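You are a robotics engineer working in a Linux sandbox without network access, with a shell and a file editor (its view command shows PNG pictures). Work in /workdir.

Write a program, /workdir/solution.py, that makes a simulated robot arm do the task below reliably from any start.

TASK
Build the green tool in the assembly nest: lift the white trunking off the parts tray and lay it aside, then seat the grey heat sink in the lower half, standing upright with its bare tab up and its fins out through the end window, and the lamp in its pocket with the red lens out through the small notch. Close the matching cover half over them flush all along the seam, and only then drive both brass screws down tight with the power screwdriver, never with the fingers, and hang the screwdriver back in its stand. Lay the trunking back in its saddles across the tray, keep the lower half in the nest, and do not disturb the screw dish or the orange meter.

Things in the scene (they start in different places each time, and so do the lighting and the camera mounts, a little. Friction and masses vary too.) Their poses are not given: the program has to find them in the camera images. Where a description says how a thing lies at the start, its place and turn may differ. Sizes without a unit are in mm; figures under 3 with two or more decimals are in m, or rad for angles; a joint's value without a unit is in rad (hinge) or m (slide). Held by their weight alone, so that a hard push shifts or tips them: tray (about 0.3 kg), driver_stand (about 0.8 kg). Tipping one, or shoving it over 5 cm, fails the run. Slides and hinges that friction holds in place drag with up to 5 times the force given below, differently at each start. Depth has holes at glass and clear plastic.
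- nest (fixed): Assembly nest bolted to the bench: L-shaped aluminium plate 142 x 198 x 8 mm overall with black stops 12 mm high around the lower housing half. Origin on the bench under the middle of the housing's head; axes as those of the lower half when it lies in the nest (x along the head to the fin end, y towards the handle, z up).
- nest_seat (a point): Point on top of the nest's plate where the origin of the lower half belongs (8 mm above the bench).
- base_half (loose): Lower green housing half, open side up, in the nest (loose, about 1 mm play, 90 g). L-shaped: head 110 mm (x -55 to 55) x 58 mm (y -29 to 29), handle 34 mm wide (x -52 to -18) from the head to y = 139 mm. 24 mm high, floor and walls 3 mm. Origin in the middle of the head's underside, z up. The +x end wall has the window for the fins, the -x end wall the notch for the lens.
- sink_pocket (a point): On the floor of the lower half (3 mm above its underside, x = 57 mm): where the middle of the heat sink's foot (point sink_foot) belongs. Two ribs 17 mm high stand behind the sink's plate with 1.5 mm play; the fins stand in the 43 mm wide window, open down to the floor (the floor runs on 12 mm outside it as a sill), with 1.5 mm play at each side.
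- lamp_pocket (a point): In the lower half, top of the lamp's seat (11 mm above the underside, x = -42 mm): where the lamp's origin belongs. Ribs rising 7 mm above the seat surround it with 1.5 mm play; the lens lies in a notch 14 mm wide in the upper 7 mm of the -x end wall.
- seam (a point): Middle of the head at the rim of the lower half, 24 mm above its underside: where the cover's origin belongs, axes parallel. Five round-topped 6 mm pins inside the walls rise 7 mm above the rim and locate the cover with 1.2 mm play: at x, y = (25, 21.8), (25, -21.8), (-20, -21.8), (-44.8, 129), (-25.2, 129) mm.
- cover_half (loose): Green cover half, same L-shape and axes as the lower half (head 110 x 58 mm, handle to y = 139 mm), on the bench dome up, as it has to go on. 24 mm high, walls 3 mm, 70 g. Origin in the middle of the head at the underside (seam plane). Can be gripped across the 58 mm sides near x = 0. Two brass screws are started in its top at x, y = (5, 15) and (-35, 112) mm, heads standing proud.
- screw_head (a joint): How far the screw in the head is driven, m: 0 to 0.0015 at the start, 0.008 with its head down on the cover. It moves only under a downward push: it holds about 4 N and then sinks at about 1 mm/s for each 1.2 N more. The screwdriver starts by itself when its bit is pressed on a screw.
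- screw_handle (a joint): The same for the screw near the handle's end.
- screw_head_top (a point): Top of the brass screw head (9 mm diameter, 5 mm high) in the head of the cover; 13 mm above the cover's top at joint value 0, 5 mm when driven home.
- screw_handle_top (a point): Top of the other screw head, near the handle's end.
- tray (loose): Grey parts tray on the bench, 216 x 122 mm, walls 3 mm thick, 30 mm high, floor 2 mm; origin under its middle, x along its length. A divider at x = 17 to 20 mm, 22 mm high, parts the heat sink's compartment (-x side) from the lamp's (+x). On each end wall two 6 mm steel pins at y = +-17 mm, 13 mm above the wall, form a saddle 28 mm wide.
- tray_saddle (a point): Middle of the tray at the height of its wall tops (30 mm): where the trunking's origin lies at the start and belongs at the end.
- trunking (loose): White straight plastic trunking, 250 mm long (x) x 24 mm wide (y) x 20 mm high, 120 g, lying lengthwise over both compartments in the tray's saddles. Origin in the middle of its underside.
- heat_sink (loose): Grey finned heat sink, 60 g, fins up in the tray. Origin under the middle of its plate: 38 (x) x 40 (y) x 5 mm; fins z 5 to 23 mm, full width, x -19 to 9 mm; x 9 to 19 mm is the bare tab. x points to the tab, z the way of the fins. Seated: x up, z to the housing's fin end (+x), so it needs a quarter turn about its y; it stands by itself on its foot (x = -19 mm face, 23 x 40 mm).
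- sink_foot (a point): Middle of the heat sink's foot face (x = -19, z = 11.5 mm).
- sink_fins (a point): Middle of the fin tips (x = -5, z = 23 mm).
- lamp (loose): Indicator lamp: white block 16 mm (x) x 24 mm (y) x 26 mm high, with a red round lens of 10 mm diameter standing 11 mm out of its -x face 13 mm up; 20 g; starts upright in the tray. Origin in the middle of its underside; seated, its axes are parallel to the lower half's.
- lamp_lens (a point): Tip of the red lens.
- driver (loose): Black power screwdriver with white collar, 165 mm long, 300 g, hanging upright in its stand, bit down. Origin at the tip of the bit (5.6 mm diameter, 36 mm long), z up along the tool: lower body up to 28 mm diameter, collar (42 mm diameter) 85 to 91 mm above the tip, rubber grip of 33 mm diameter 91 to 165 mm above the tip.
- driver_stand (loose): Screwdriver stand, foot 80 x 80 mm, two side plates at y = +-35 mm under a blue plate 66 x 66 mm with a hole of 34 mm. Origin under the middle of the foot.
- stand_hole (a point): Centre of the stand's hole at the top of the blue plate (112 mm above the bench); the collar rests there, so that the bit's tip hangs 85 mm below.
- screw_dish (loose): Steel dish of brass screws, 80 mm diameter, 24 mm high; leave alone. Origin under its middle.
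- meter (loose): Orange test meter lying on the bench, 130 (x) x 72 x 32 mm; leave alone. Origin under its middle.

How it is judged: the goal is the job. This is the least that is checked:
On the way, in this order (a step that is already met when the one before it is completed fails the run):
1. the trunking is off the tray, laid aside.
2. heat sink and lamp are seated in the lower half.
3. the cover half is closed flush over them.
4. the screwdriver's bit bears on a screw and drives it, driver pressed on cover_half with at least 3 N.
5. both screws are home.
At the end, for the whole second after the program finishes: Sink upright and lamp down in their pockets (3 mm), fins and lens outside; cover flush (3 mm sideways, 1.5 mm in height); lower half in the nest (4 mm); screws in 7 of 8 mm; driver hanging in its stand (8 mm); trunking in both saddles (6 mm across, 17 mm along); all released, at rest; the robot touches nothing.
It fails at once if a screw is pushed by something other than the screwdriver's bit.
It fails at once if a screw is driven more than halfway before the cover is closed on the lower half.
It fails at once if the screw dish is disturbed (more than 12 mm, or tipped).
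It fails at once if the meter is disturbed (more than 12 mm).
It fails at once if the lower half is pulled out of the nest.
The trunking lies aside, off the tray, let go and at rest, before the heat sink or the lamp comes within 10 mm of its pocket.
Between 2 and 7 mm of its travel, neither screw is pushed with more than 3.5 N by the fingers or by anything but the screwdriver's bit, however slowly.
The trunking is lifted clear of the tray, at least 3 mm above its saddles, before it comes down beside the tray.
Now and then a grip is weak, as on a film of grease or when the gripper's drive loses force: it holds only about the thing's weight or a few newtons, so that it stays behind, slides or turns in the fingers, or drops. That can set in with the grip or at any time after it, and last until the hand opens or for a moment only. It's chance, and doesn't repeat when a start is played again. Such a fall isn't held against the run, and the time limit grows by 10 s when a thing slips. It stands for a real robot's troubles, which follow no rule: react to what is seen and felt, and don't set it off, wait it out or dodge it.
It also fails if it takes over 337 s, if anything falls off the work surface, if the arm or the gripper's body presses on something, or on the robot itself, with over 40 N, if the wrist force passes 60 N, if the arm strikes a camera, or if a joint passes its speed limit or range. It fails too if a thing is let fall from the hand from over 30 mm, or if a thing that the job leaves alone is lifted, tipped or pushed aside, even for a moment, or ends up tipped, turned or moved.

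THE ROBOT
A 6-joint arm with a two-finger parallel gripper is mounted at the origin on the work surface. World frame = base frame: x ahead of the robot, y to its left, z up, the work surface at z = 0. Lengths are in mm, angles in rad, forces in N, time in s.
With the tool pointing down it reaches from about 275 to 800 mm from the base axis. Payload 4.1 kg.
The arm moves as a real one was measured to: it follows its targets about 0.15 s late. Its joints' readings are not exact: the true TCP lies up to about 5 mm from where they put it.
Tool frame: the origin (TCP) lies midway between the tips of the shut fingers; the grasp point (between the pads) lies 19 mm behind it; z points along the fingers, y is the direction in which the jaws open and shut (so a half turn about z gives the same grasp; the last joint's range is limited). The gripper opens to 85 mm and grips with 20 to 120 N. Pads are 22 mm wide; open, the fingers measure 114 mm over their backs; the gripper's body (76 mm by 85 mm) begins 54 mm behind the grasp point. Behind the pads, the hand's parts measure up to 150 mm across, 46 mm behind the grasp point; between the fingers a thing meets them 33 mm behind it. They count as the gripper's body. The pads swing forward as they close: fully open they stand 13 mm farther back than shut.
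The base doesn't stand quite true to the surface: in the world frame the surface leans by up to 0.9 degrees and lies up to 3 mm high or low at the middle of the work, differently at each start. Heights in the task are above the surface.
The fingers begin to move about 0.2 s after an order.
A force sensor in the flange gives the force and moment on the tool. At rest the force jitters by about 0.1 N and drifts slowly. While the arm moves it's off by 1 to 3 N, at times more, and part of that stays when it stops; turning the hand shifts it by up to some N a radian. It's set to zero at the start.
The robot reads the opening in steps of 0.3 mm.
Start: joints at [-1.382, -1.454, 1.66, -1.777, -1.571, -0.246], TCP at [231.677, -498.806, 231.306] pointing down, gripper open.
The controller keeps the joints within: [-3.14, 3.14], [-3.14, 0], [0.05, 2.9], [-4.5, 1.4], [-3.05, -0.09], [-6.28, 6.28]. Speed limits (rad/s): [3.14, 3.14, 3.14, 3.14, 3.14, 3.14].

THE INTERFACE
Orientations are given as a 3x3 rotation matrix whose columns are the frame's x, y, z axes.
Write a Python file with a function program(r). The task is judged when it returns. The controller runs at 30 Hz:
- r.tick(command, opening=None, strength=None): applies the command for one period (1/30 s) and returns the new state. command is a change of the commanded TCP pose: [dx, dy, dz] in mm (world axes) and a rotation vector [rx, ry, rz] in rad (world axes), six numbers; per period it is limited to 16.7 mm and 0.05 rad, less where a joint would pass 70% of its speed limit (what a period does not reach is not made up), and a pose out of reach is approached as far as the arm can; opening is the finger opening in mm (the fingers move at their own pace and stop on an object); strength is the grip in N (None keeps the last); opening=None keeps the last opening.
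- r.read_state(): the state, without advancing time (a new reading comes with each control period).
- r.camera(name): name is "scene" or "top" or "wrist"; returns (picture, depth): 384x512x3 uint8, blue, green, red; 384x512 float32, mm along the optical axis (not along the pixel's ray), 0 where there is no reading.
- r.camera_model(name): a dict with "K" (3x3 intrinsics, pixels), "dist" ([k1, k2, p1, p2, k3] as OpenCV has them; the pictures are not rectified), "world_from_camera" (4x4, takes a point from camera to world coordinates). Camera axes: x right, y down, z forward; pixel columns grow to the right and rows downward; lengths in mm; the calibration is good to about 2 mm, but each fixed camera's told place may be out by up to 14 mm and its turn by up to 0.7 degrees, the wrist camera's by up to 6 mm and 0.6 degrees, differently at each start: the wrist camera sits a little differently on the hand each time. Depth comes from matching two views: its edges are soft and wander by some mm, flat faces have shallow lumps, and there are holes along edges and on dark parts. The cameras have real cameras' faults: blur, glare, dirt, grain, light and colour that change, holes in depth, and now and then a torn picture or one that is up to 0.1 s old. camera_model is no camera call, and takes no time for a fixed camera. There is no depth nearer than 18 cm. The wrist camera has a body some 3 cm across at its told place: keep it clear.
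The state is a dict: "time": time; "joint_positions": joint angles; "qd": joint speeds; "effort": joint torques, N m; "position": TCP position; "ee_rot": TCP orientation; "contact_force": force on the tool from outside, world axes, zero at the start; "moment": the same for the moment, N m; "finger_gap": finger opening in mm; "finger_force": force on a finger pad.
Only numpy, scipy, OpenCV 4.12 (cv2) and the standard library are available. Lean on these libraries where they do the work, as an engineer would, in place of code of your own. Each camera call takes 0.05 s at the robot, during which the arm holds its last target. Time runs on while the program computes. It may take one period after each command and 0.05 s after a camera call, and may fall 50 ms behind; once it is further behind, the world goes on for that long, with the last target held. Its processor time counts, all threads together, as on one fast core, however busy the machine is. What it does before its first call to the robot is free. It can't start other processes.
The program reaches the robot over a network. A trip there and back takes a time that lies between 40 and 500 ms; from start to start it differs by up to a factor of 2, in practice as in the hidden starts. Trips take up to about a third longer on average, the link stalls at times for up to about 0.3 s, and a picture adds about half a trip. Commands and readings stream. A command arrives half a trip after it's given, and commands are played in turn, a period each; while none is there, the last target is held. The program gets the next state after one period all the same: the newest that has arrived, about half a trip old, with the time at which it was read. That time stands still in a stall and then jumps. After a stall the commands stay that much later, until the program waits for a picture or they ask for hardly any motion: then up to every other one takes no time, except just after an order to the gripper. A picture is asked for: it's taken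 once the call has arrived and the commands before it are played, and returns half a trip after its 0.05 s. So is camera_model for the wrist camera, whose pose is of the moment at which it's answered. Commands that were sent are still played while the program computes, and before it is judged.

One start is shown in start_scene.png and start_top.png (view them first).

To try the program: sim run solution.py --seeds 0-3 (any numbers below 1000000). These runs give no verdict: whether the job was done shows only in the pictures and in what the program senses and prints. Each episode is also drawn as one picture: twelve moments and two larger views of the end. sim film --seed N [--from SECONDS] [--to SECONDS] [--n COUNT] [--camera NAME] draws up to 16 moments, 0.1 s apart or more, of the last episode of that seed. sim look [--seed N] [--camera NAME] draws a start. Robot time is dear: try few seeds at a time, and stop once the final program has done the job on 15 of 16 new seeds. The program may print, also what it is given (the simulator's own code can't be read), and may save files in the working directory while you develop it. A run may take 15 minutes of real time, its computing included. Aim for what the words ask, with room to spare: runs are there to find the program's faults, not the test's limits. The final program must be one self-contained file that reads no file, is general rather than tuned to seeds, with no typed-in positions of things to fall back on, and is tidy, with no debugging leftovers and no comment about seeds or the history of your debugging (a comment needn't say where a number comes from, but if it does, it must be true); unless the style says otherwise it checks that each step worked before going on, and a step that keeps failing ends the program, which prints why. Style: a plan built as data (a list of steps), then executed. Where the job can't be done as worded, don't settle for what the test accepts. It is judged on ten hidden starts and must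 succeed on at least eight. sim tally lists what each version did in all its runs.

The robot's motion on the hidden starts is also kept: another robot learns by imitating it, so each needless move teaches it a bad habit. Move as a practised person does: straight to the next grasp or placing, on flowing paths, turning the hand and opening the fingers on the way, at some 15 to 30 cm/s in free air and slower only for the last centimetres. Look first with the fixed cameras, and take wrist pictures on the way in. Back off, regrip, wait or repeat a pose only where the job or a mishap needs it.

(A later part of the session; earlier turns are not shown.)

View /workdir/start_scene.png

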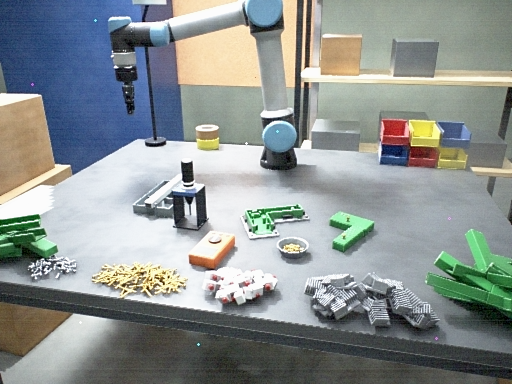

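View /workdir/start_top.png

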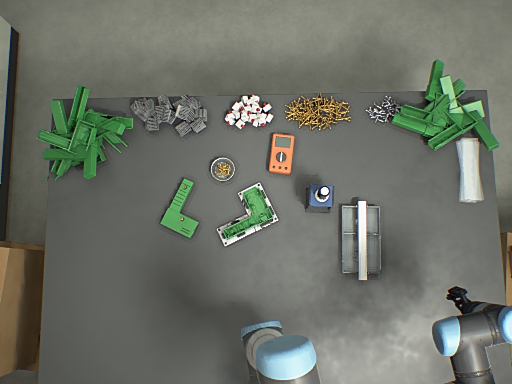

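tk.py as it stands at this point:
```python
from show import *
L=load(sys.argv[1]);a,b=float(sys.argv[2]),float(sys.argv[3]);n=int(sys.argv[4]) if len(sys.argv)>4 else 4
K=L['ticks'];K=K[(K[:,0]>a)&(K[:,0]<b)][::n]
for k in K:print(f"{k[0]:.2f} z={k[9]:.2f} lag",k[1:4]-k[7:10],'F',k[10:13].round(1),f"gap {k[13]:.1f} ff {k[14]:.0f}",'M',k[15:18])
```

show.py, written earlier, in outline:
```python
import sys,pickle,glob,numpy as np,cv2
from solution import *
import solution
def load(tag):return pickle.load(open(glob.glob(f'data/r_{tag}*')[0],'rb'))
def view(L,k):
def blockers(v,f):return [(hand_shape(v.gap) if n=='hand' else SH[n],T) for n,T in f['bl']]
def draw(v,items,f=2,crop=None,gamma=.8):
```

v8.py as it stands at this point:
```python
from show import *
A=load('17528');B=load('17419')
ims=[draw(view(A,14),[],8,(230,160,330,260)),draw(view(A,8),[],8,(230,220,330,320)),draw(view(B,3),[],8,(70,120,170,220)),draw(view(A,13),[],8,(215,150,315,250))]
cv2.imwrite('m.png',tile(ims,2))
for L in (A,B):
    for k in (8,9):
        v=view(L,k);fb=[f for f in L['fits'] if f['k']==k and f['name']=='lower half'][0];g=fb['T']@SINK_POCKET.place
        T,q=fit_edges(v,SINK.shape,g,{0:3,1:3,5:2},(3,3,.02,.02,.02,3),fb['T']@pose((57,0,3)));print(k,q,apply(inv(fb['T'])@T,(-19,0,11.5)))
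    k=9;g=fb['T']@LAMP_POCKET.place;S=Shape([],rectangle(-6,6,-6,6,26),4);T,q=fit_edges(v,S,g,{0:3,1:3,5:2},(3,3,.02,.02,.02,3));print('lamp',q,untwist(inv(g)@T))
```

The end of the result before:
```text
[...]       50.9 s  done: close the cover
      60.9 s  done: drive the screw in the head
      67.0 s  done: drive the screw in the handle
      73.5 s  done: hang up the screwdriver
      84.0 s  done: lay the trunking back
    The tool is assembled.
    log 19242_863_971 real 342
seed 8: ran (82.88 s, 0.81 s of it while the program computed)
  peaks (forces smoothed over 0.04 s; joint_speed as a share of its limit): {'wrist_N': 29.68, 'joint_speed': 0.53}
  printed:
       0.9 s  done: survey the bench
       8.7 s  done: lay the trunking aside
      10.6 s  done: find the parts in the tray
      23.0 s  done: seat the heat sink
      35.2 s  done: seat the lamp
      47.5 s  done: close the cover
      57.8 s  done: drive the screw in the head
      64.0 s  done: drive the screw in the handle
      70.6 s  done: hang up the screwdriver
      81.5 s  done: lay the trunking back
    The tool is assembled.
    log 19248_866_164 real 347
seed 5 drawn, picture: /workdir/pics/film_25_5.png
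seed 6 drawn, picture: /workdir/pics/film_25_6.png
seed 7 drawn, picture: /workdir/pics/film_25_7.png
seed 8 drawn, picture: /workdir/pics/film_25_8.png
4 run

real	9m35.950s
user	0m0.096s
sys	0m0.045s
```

```bash
cd /workdir; python3 show.py 19389 | cut -c1-160 | grep -v "go ->\|pads\|release\|press" | head -32; python3 tk.py 19389 4.8 6.4 4; echo; python3 show.py 19449 | cut -c1-160 | grep -v "go ->\|pads\|release\|press" | awk '$1>40 && $1<48 || $1>82'; for t in 19389 19449 19242 19248; do python3 show.py $t | grep "lower ->\|drive ->" | awk '{printf "%.2f ",$4}'; echo; done; python3 show.py 19449 s 20 21 22 23 24 25 26 27 ; cp m.png m1.png; python3 show.py 19389 s 2 3 4 5
```

View /workdir/m1.png

View /workdir/m.png

```text
   0.0    fit stand q=0.70 moved [-10.66  -8.37   0.     0.     0.     5.7 ] at [670.48 115.02   5.89] -28.3
   0.0    fit stand q=0.89 moved [-5.14  0.    0.   -0.   -0.    8.51] at [678.96 116.98   5.8 ] -2.5
   0.0    fit stand q=0.89 moved [ -4.77   1.91   0.    -0.    -0.   -13.28] at [678.96 116.97   5.8 ] -2.3
   0.0    fit stand q=0.68 moved [ -4.6  -10.16   0.     0.    -0.    -4.97] at [685.87 105.01   5.81] 29.0
   0.8 look 1 tcp [ 231.68 -498.81  231.31] normal [0.42 0.  ] z0 6.9 tilt [0.07 0.03] shift [ 0.04  2.15 -4.7  -0.1 ]
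   3.2 look 2 tcp [ 436.   -228.01  169.  ] normal [0.57 0.04] z0 5.1 tilt [-0.06 -0.03] shift [ 0.05  2.13 -4.73 -0.14]
   3.2    depth trunking [0.77] up [0. 0. 1.]
   3.2    fit trunking q=0.98 moved [ 1.57 -2.44  0.   -0.    0.   -0.32] at [ 439.82 -222.26   35.06] 5.7
   3.2    depth tray [0.58] up [0. 0. 1.]
   3.2    fit tray q=0.93 moved [ 0.37  0.38  0.53 -0.03 -0.04 -0.35] at [ 444.16 -221.84    5.54] 5.6
   5.4 grip -> None gap 22.6
   6.8 recover -> None gap 43.3
   8.5 look 3 tcp [ 466.53 -264.01  244.82] normal [0.57 0.05] z0 5.5 tilt [-0.06 -0.02] shift [ 0.05  2.13 -4.73 -0.14]
   8.5    depth trunking [0.21 0.18 0.21 0.18] up [0. 0. 1.]
   8.5    fit trunking q=0.49 moved [-2.41 -3.43 -0.    0.    0.    0.71] at [ 422.53 -171.62    5.89] 5.7
   8.5    fit trunking q=0.49 moved [ 2.41  3.43 -0.   -0.   -0.    0.71] at [ 422.53 -171.62    5.89] -174.3
   8.5    depth trunking [0.72 0.17 0.72 0.17] up [0. 0. 1.]
   8.5    fit trunking q=0.91 moved [ 1.12  1.01  0.   -0.01  0.    0.64] at [ 439.6  -223.09   35.77] -174.4
   8.5    fit trunking q=0.91 moved [-1.12 -1.01  0.    0.01 -0.    0.64] at [ 439.6  -223.09   35.77] 5.6
  10.8 look 4 tcp [ 441.   -222.99  174.77] normal [0.57 0.04] z0 5.6 tilt [-0.06 -0.02] shift [ 0.05  2.13 -4.73 -0.14]
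  10.8    fit trunking q=0.98 moved [-0.13  0.02 -0.    0.01  0.    0.03] at [ 439.73 -223.1    35.61] -174.3
  12.9 grip -> None gap 22.6
  15.3 lower -> 6.793199000086441 gap 22.0
  15.8 recover -> None gap 39.3
  17.5 look 5 tcp [ 457.2  -330.17  144.51] normal [0.52 0.1 ] z0 5.5 tilt [-0.08  0.05] shift [ 0.05  2.13 -4.73 -0.14]
  17.5    fit trunking q=0.99 moved [-0.35  0.11 -0.    0.01  0.   -0.05] at [ 456.18 -330.33    5.48] -174.4
  19.7 grip -> None gap 22.6
  23.5 lower -> 0.5589618640432862 gap 22.6
  25.9 look 6 tcp [ 421.69 -222.56  135.61] normal [0.51 0.06] z0 5.8 tilt [-0.08  0.05] shift [ 0.05  2.13 -4.73 -0.14]
  25.9    fit trunking q=0.72 moved [ 0.39  0.64 -0.   -0.01 -0.   -0.01] at [ 407.49 -114.93    5.78] -174.4
  25.9    fit tray q=0.94 moved [ 0.1  -0.34 -0.54 -0.01 -0.04 -0.01] at [ 444.28 -222.17    5.57] 5.6
  25.9    depth heat sink [0.74 0.49 0.74 0.48] up [0. 0. 1.]
4.82 z=39.95 lag [ 0.04 -0.03 -0.89] F [-5.2 -0.9  0.5] gap 47.9 ff 0 M [-0.03  0.14 -0.15]
4.94 z=39.23 lag [ 0.02 -0.02 -0.17] F [-5.4 -1.2  0.5] gap 47.9 ff 0 M [-0.03  0.14 -0.15]
5.08 z=39.08 lag [ 0.01 -0.01 -0.02] F [-5.3 -1.1  0.2] gap 47.9 ff 0 M [-0.04  0.14 -0.14]
5.22 z=39.06 lag [ 0. -0.  0.] F [-5.5 -0.9  0.2] gap 34.8 ff 0 M [-0.04  0.15 -0.15]
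5.35 z=39.28 lag [-0.13  0.13 -0.22] F [-6.2 -0.8  4. ] gap 22.6 ff 60 M [ 0.03  0.29 -0.16]
5.48 z=39.28 lag [-0.13  0.13 -0.02] F [-6.1 -0.7  4.1] gap 22.6 ff 60 M [ 0.04  0.3  -0.15]
5.62 z=39.10 lag [0.01 0.02 2.68] F [-5.3 -0.8  0.4] gap 23.8 ff 4 M [-0.08  0.13 -0.15]
5.75 z=39.47 lag [ 0.15 -0.05 10.92] F [-5.8 -1.  -0. ] gap 23.8 ff 3 M [-0.08  0.15 -0.15]
5.88 z=42.44 lag [ 0.78 -3.36 22.57] F [-4.8 -1.1 -1.1] gap 23.8 ff 3 M [-0.09  0.11 -0.13]
6.02 z=51.03 lag [  3.26 -20.25  25.08] F [-5.8 -0.9 -0.9] gap 23.8 ff 2 M [ 0.1   0.14 -0.16]
6.15 z=64.22 lag [  5.64 -38.75  14.54] F [-5.4  0.5  0.1] gap 10.7 ff 0 M [ 0.12  0.13 -0.13]
6.28 z=74.44 lag [  2.79 -21.41   4.32] F [-5.3  0.2  2.5] gap 0.0 ff 0 M [ 0.09  0.15 -0.16]

  40.9 look 10 tcp [546.13 356.72 105.12] normal [-0.34 -0.87] z0 6.7 tilt [ 0.1  -0.01] shift [4.   1.79 2.21 0.41]
  40.9    depth cover [0.8] up [0. 0. 1.]
  40.9    fit cover q=0.71 moved [-1.87 -0.39 -0.74  0.09  0.15  1.45] at [545.86 359.17   5.96] 1.4
  43.0 grip -> None gap 56.4
  44.7 recover -> None gap 80.8
  46.1 look 11 tcp [544.51 357.47 106.94] normal [-0.34 -0.89] z0 6.7 tilt [ 0.1  -0.01] shift [3.98 1.79 2.24 0.4 ]
  46.1    fit cover q=0.71 moved [-0.12  0.11 -0.23  0.01  0.15  0.02] at [545.74 359.28   5.78] 1.5
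  83.8 look 20 tcp [ 545.   -466.65  135.46] normal [-0.22 -0.4 ] z0 -3.5 tilt [ 0.1  -0.02] shift [3.98 1.79 2.24 0.4 ]
  83.8    fit trunking q=0.98 moved [ 1.35 -0.65 -0.   -0.01 -0.   -0.08] at [ 546.59 -466.13   -3.46] -4.8
  86.0 grip -> None gap 22.6
  88.0 look 21 tcp [ 545.57 -354.21   76.24] normal [-0.26 -0.44] z0 -2.5 tilt [ 0.1  -0.02] shift [3.98 1.79 2.24 0.4 ]
  88.0    fit trunking q=0.59 moved [-0.16 -0.33  0.01 -0.13 -0.11 -0.2 ] at [ 545.44 -353.84   72.24] -4.6
  88.0    fit trunking q=0.98 moved [-0.02 -0.2   4.22 -1.17  1.12 -0.03] at [ 545.65 -354.01   68.03] -4.8
  93.4 lower -> -3.0823734138433014 gap 22.6
  93.9 recover -> None gap 38.1
  95.8 look 22 tcp [ 546.02 -467.06  135.53] normal [-0.21 -0.42] z0 -3.4 tilt [ 0.1  -0.02] shift [3.98 1.79 2.24 0.4 ]
  95.8    fit trunking q=0.98 moved [ 0.27 -0.42 -0.   -0.01 -0.    0.13] at [ 546.82 -466.58   -3.58] -4.6
  98.0 grip -> None gap 22.6
 100.0 look 23 tcp [ 545.57 -354.22   76.24] normal [-0.25 -0.46] z0 -2.4 tilt [ 0.1  -0.02] shift [3.98 1.79 2.24 0.4 ]
 100.0    fit trunking q=0.63 moved [-0.1  -0.39  0.   -0.13 -0.01 -0.15] at [ 545.51 -353.79   72.25] -4.7
 100.0    fit trunking q=0.86 moved [-0.37 -0.21  4.93 -1.09 -1.81 -0.1 ] at [ 545.1  -353.95   67.32] -4.7
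 104.3 lower -> 1.167763258654557 gap 22.3
 104.8 recover -> None gap 39.6
 106.6 look 24 tcp [ 546.37 -467.41  135.41] normal [-0.22 -0.41] z0 -3.4 tilt [ 0.1  -0.02] shift [3.98 1.79 2.24 0.4 ]
 106.6    fit trunking q=0.99 moved [ 0.19 -0.27 -0.   -0.01 -0.   -0.1 ] at [ 546.99 -466.86   -3.67] -4.7
 108.8 grip -> None gap 22.6
 110.8 look 25 tcp [ 545.57 -354.22   76.24] normal [-0.24 -0.45] z0 -2.5 tilt [ 0.1  -0.02] shift [3.98 1.79 2.24 0.4 ]
 110.8    fit trunking q=0.66 moved [-0.23 -0.34  0.01 -0.12 -0.17 -0.23] at [ 545.36 -353.82   72.23] -4.6
 110.8    fit trunking q=0.98 moved [-0.07 -0.22  3.89 -1.16  1.23 -0.04] at [ 545.61 -354.     68.35] -4.8
 110.8    fit tray q=0.89 moved [ 0.44 -0.02  0.03 -0.   -0.03 -0.05] at [ 546.15 -354.01   -2.57] -4.8
 114.8 lower -> -2.9872804185320665 gap 22.6
 116.8 look 26 tcp [ 546.08 -354.58   92.32] normal [-0.23 -0.46] z0 -2.4 tilt [ 0.1  -0.02] shift [3.98 1.79 2.24 0.4 ]
 116.8    fit tray q=0.94 moved [ 0.   -0.02 -0.02 -0.01 -0.02  0.01] at [ 546.16 -354.03   -2.57] -4.8
 116.8    fit trunking q=0.91 moved [ 0.   -0.25 -0.   -0.06  0.01  0.17] at [ 545.99 -354.52   27.43] -4.7
 116.8    fit trunking q=0.98 moved [ 0.19 -0.33 -5.81 -0.36 -3.39  0.16] at [ 546.2  -354.57   21.62] -4.7
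6.79 0.56 0.37 -0.14 -0.20 0.30 0.30 
0.28 -0.12 -0.01 -0.54 0.25 -3.08 1.17 -2.99 
-0.30 0.50 0.16 0.07 0.32 0.39 
0.65 1.02 -1.77 0.47 0.32 0.15 
Traceback (most recent call last):
  File "/workdir/show.py", line 30, in <module>
    v=view(L,k);it={f['name']:(SH[f['name']],f['T'],blockers(v,f)) for f in L['fits'] if f['k']==k and f['name']!='pads'}
  File "/workdir/show.py", line 9, in view
    V=L['views'][k];key=V['m']['K'][0,0]
      ~~~~~~~~~~^^^
IndexError: list index out of range
```

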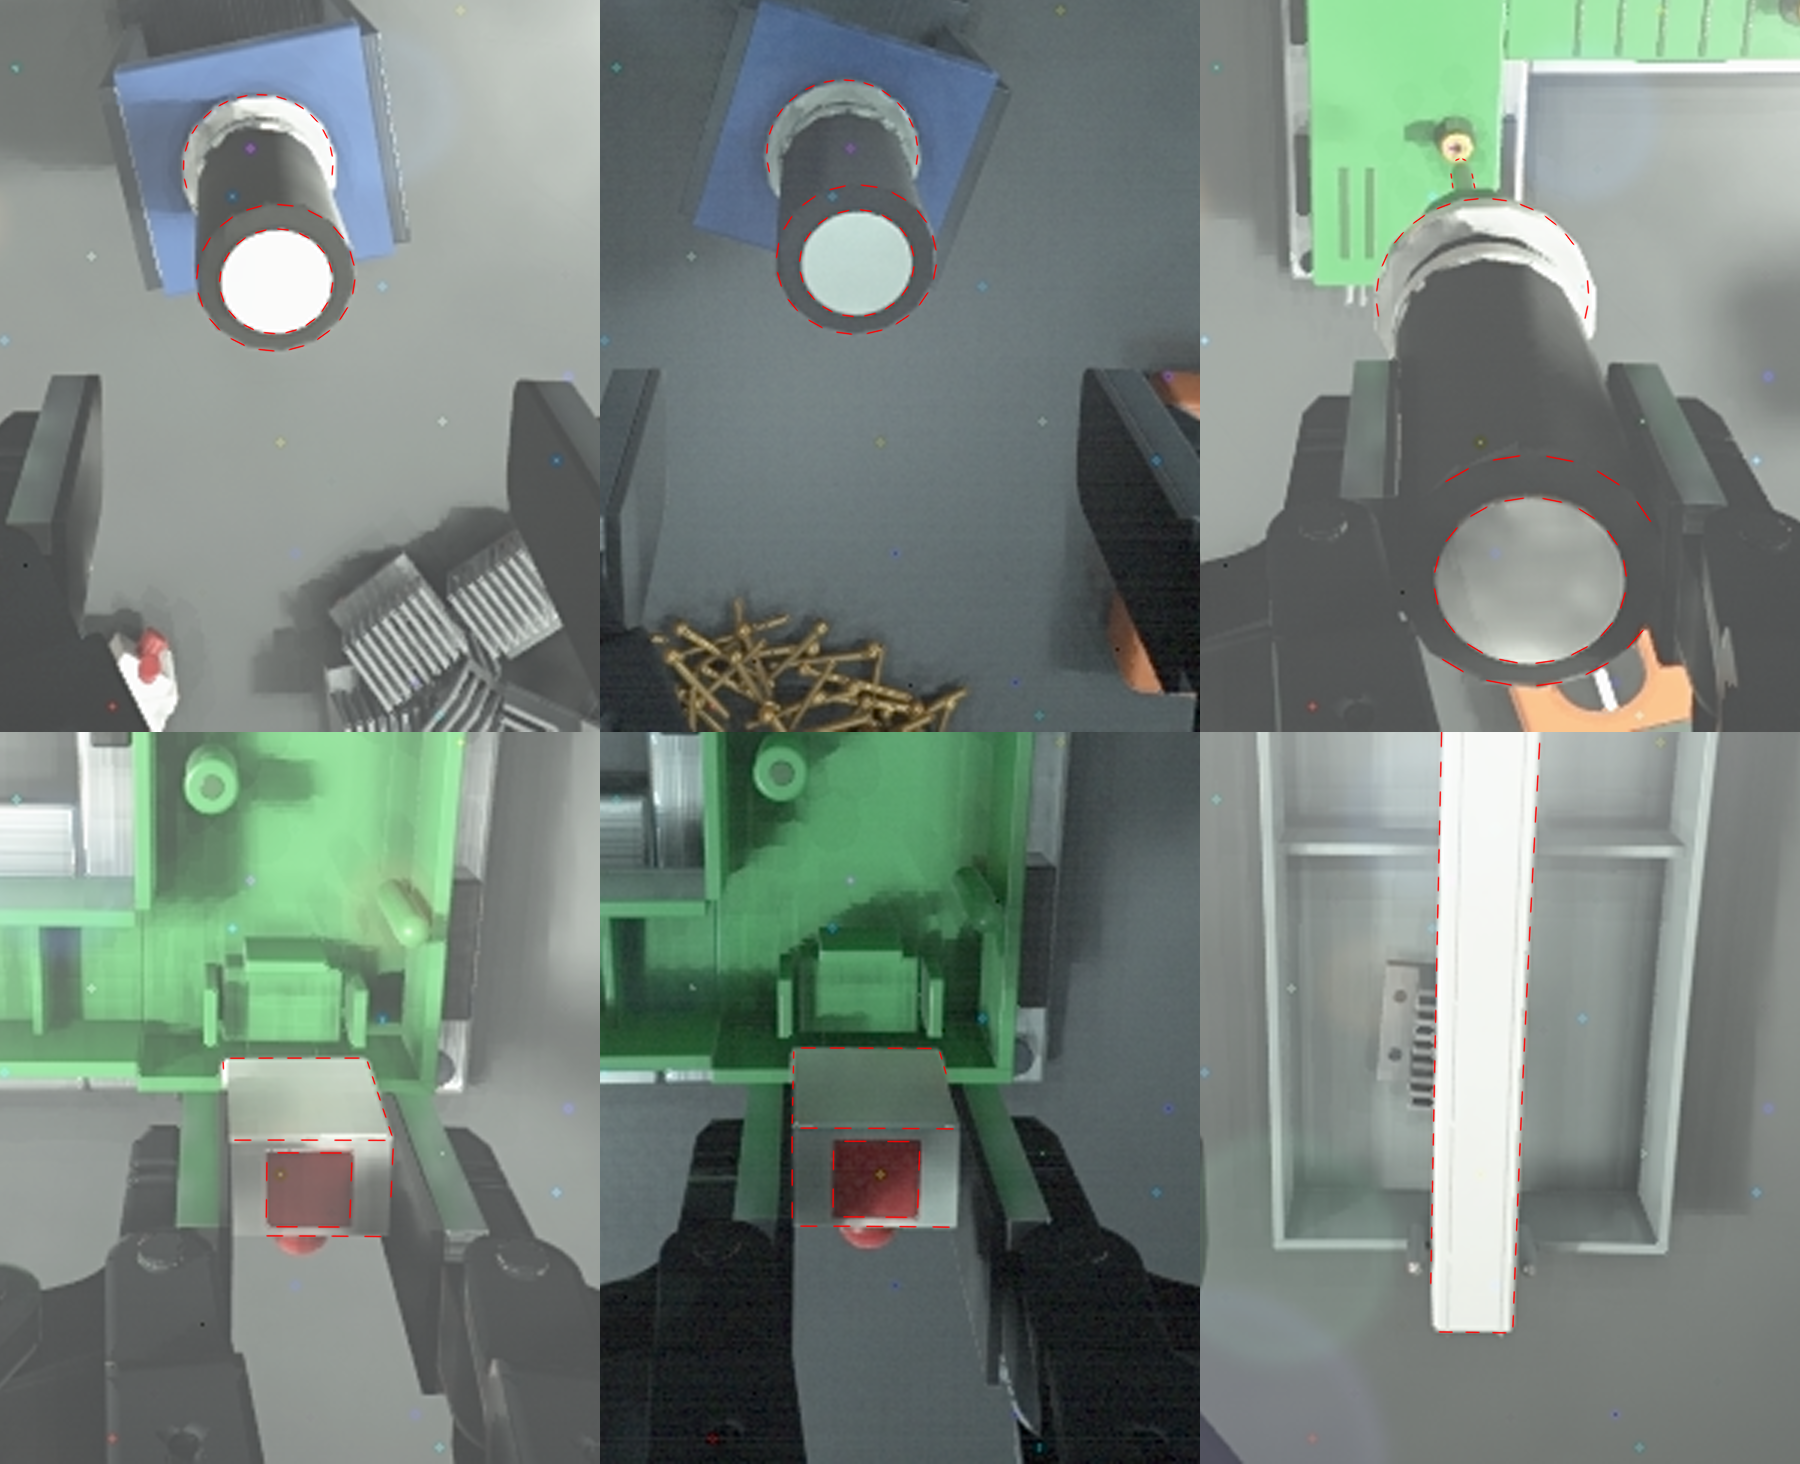

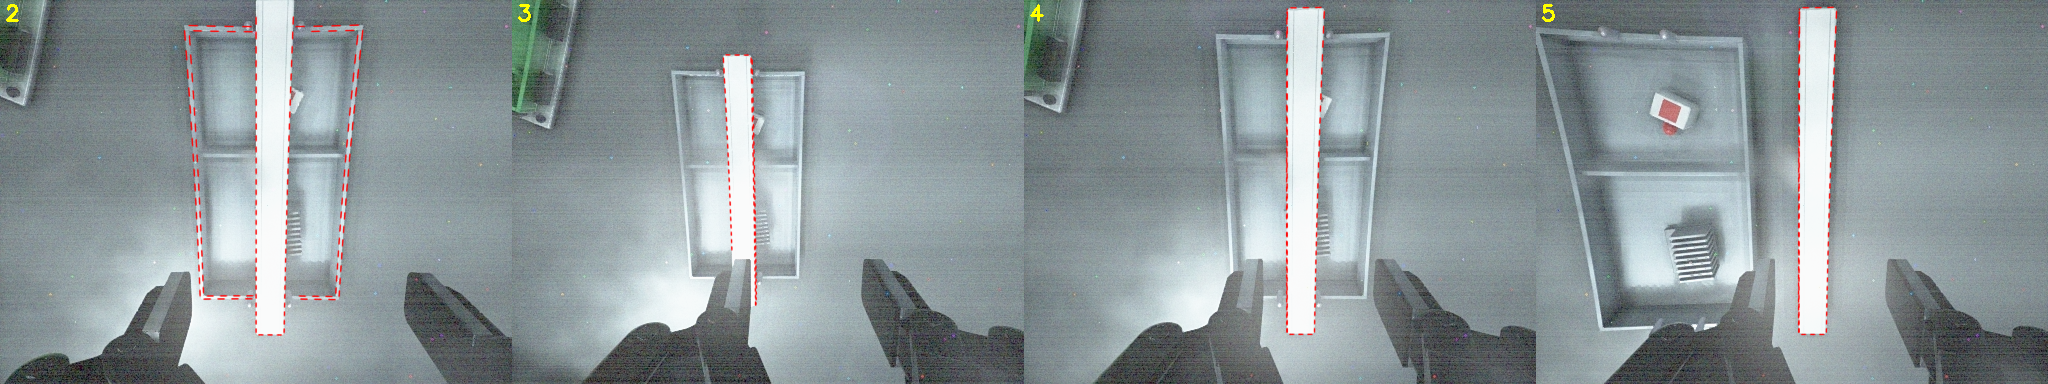

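```bash
cd /workdir; python3 tk.py 19389 13 15.8 3 | cut -c1-120; cat > v8.py <<'E'
from show import *
ims=[]
for tag in ('19449','19389','19242','19248'):
    L=load(tag);f=[f for f in L['fits'] if f['name']=='trunking' and tuple(f['slack'])==HELD_FAST][0];v=view(L,f['k']);print(f['q'])
    ims.append(draw(v,[(TRUNKING.shape,f['T'],blockers(v,f))],4,(225,100,345,330)))
cv2.imwrite('m.png',tile(ims,4))
E
python3 v8.py; python3 show.py 19248 | cut -c1-160 | grep -v "go ->\|pads\|release\|press" | awk '$1>24 && $1<36'
```

View /workdir/m.png

```text
13.01 z=39.85 lag [-0.14  0.14 -0.17] F [-5.6 -0.8  4.7] gap 22.6 ff 60 M [ 0.02  0.3  -0.13]
13.10 z=39.85 lag [-0.13  0.14  0.72] F [-5.3 -1.1  4.8] gap 22.6 ff 60 M [ 0.01  0.29 -0.12]
13.21 z=39.86 lag [-0.09  0.14  3.9 ] F [-4.7 -1.4  3.5] gap 22.6 ff 60 M [-0.1   0.16 -0.12]
13.31 z=40.05 lag [ 0.15 -0.07 10.89] F [-5.  -1.7 -0.6] gap 22.6 ff 60 M [-0.05  0.14 -0.12]
13.40 z=41.53 lag [ 0.55 -1.72 20.27] F [-4.9 -1.3 -1.8] gap 22.6 ff 60 M [-0.04  0.13 -0.12]
13.51 z=46.38 lag [ 1.82 -9.74 25.79] F [-5.1 -0.3 -2.5] gap 23.8 ff 15 M [-0.01  0.13 -0.12]
13.61 z=54.62 lag [  4.26 -26.79  23.41] F [-5.2  0.2 -2.5] gap 22.0 ff 65 M [ 0.07  0.16 -0.14]
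13.70 z=63.87 lag [  7.18 -48.22  15.64] F [-5.7 -0.2 -1.7] gap 22.0 ff 64 M [ 0.13  0.14 -0.14]
13.81 z=72.95 lag [  8.84 -61.56   6.6 ] F [-4.4  0.1 -0.4] gap 22.0 ff 64 M [ 0.14  0.16 -0.15]
13.91 z=77.53 lag [  8.46 -60.46   2.  ] F [-5.7 -0.4 -0.8] gap 22.0 ff 64 M [ 0.08  0.13 -0.13]
14.01 z=79.12 lag [  6.18 -45.17   0.41] F [-5.8 -0.7 -1.4] gap 22.0 ff 64 M [-0.07  0.12 -0.13]
14.11 z=79.45 lag [  3.38 -25.06   0.07] F [-6.4 -1.5 -0.2] gap 22.0 ff 64 M [-0.15  0.1  -0.15]
14.21 z=79.40 lag [  1.44 -10.24  -0.  ] F [-4.7 -1.4 -0.2] gap 22.0 ff 64 M [-0.17  0.1  -0.15]
14.30 z=79.42 lag [ 0.58 -3.54 -1.74] F [-5.2 -1.3 -0.5] gap 22.0 ff 64 M [-0.13  0.12 -0.14]
14.41 z=79.31 lag [ 0.22 -0.88 -7.34] F [-5.5 -0.4 -0.9] gap 22.0 ff 64 M [-0.05  0.12 -0.14]
14.51 z=78.56 lag [  0.1   -0.24 -16.76] F [-5.2 -0.3 -0.4] gap 22.0 ff 64 M [-0.03  0.13 -0.14]
14.61 z=75.32 lag [  0.04  -0.01 -26.11] F [-5.  -1.1  0.3] gap 22.0 ff 64 M [-0.06  0.16 -0.15]
14.71 z=68.12 lag [  0.01   0.06 -31.27] F [-3.9 -1.8 -0.1] gap 22.0 ff 64 M [-0.05  0.14 -0.13]
14.80 z=58.55 lag [ -0.03   0.07 -31.89] F [-5.3 -0.9 -0.4] gap 22.0 ff 64 M [-0.06  0.15 -0.14]
14.91 z=45.54 lag [ -0.04   0.03 -25.84] F [-5.4 -0.8 -1.1] gap 22.0 ff 64 M [-0.04  0.12 -0.13]
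15.01 z=34.22 lag [ -0.01  -0.04 -18.41] F [-5.  -1.5 -1.1] gap 22.0 ff 64 M [-0.04  0.13 -0.12]
15.10 z=25.86 lag [  0.03  -0.09 -11.83] F [-4.8 -0.5 -1. ] gap 22.0 ff 64 M [-0.03  0.14 -0.13]
15.21 z=19.25 lag [ 0.04 -0.06 -5.7 ] F [-4.6 -1.3 -1. ] gap 22.0 ff 64 M [-0.06  0.14 -0.12]
15.31 z=16.31 lag [-0.18  0.27 -2.79] F [-9.4  1.7 24.3] gap 22.0 ff 67 M [ 0.9   1.38 -0.13]
15.40 z=16.17 lag [-0.72  1.04  0.15] F [-10.9   4.   35.3] gap 22.0 ff 68 M [ 1.33  1.97 -0.14]
15.50 z=16.20 lag [-0.89  1.27  0.11] F [-9.7  2.3 31.8] gap 22.0 ff 68 M [ 0.97  1.6  -0.14]
15.60 z=16.51 lag [-0.61  0.76 -0.19] F [-3.6 -1.9  6. ] gap 22.0 ff 65 M [-0.33 -0.2  -0.14]
15.71 z=16.40 lag [-0.16  0.18 -0.08] F [-5.  -0.4  0.3] gap 25.6 ff 0 M [-0.    0.15 -0.12]
0.5912234650717839
0.7684117647317733
0.9877130102228234
0.8249135755357289
  26.4 look 7 tcp [ 473.68 -295.61   80.62] normal [0.06 0.36] z0 3.2 tilt [0.36 0.09] shift [-1.4  -1.88 -1.87  0.52]
  26.4    fit lamp q=0.94 moved [0.52 0.64 0.   0.   0.   0.28] at [ 473.84 -295.51    5.18] 4.3
  28.0 grip -> None gap 22.6
  30.6 look 8 tcp [466.04  11.26  81.4 ] normal [-0.05  0.17] z0 2.4 tilt [0.36 0.11] shift [-1.4  -1.88 -1.87  0.52]
  30.6    fit lamp q=0.71 moved [ 0.14 -0.03 -0.   -0.    0.07  0.03] at [466.19  11.22  65.9 ] -6.1
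  30.6    fit lamp q=0.91 moved [-1.02  0.09  1.99  0.09  2.23  0.1 ] at [465.61  11.17  63.92] -6.2
  30.6    fit lower half q=0.92 moved [ 0.88 -0.09  0.14 -0.02  0.03 -0.05] at [508.67   6.54  10.51] -6.1
  33.4 lower -> -1.7704727096200803 gap 22.6
  35.2 look 9 tcp [468.05  11.06  97.23] normal [-0.05  0.18] z0 2.4 tilt [0.36 0.11] shift [-1.4  -1.88 -1.87  0.52]
  35.2    fit lower half q=0.93 moved [-0.15 -0.15 -0.12 -0.04 -0.04  0.01] at [508.51   6.41  10.44] -6.1
  35.2    fit lamp q=0.89 moved [ 1.14  0.33  0.01  0.01  0.   -0.59] at [467.92  11.12  21.47] -6.7
  35.2    fit lamp q=0.90 moved [ 2.51  0.4   4.02  0.04  0.88 -0.27] at [469.3   11.06  25.48] -6.4
```

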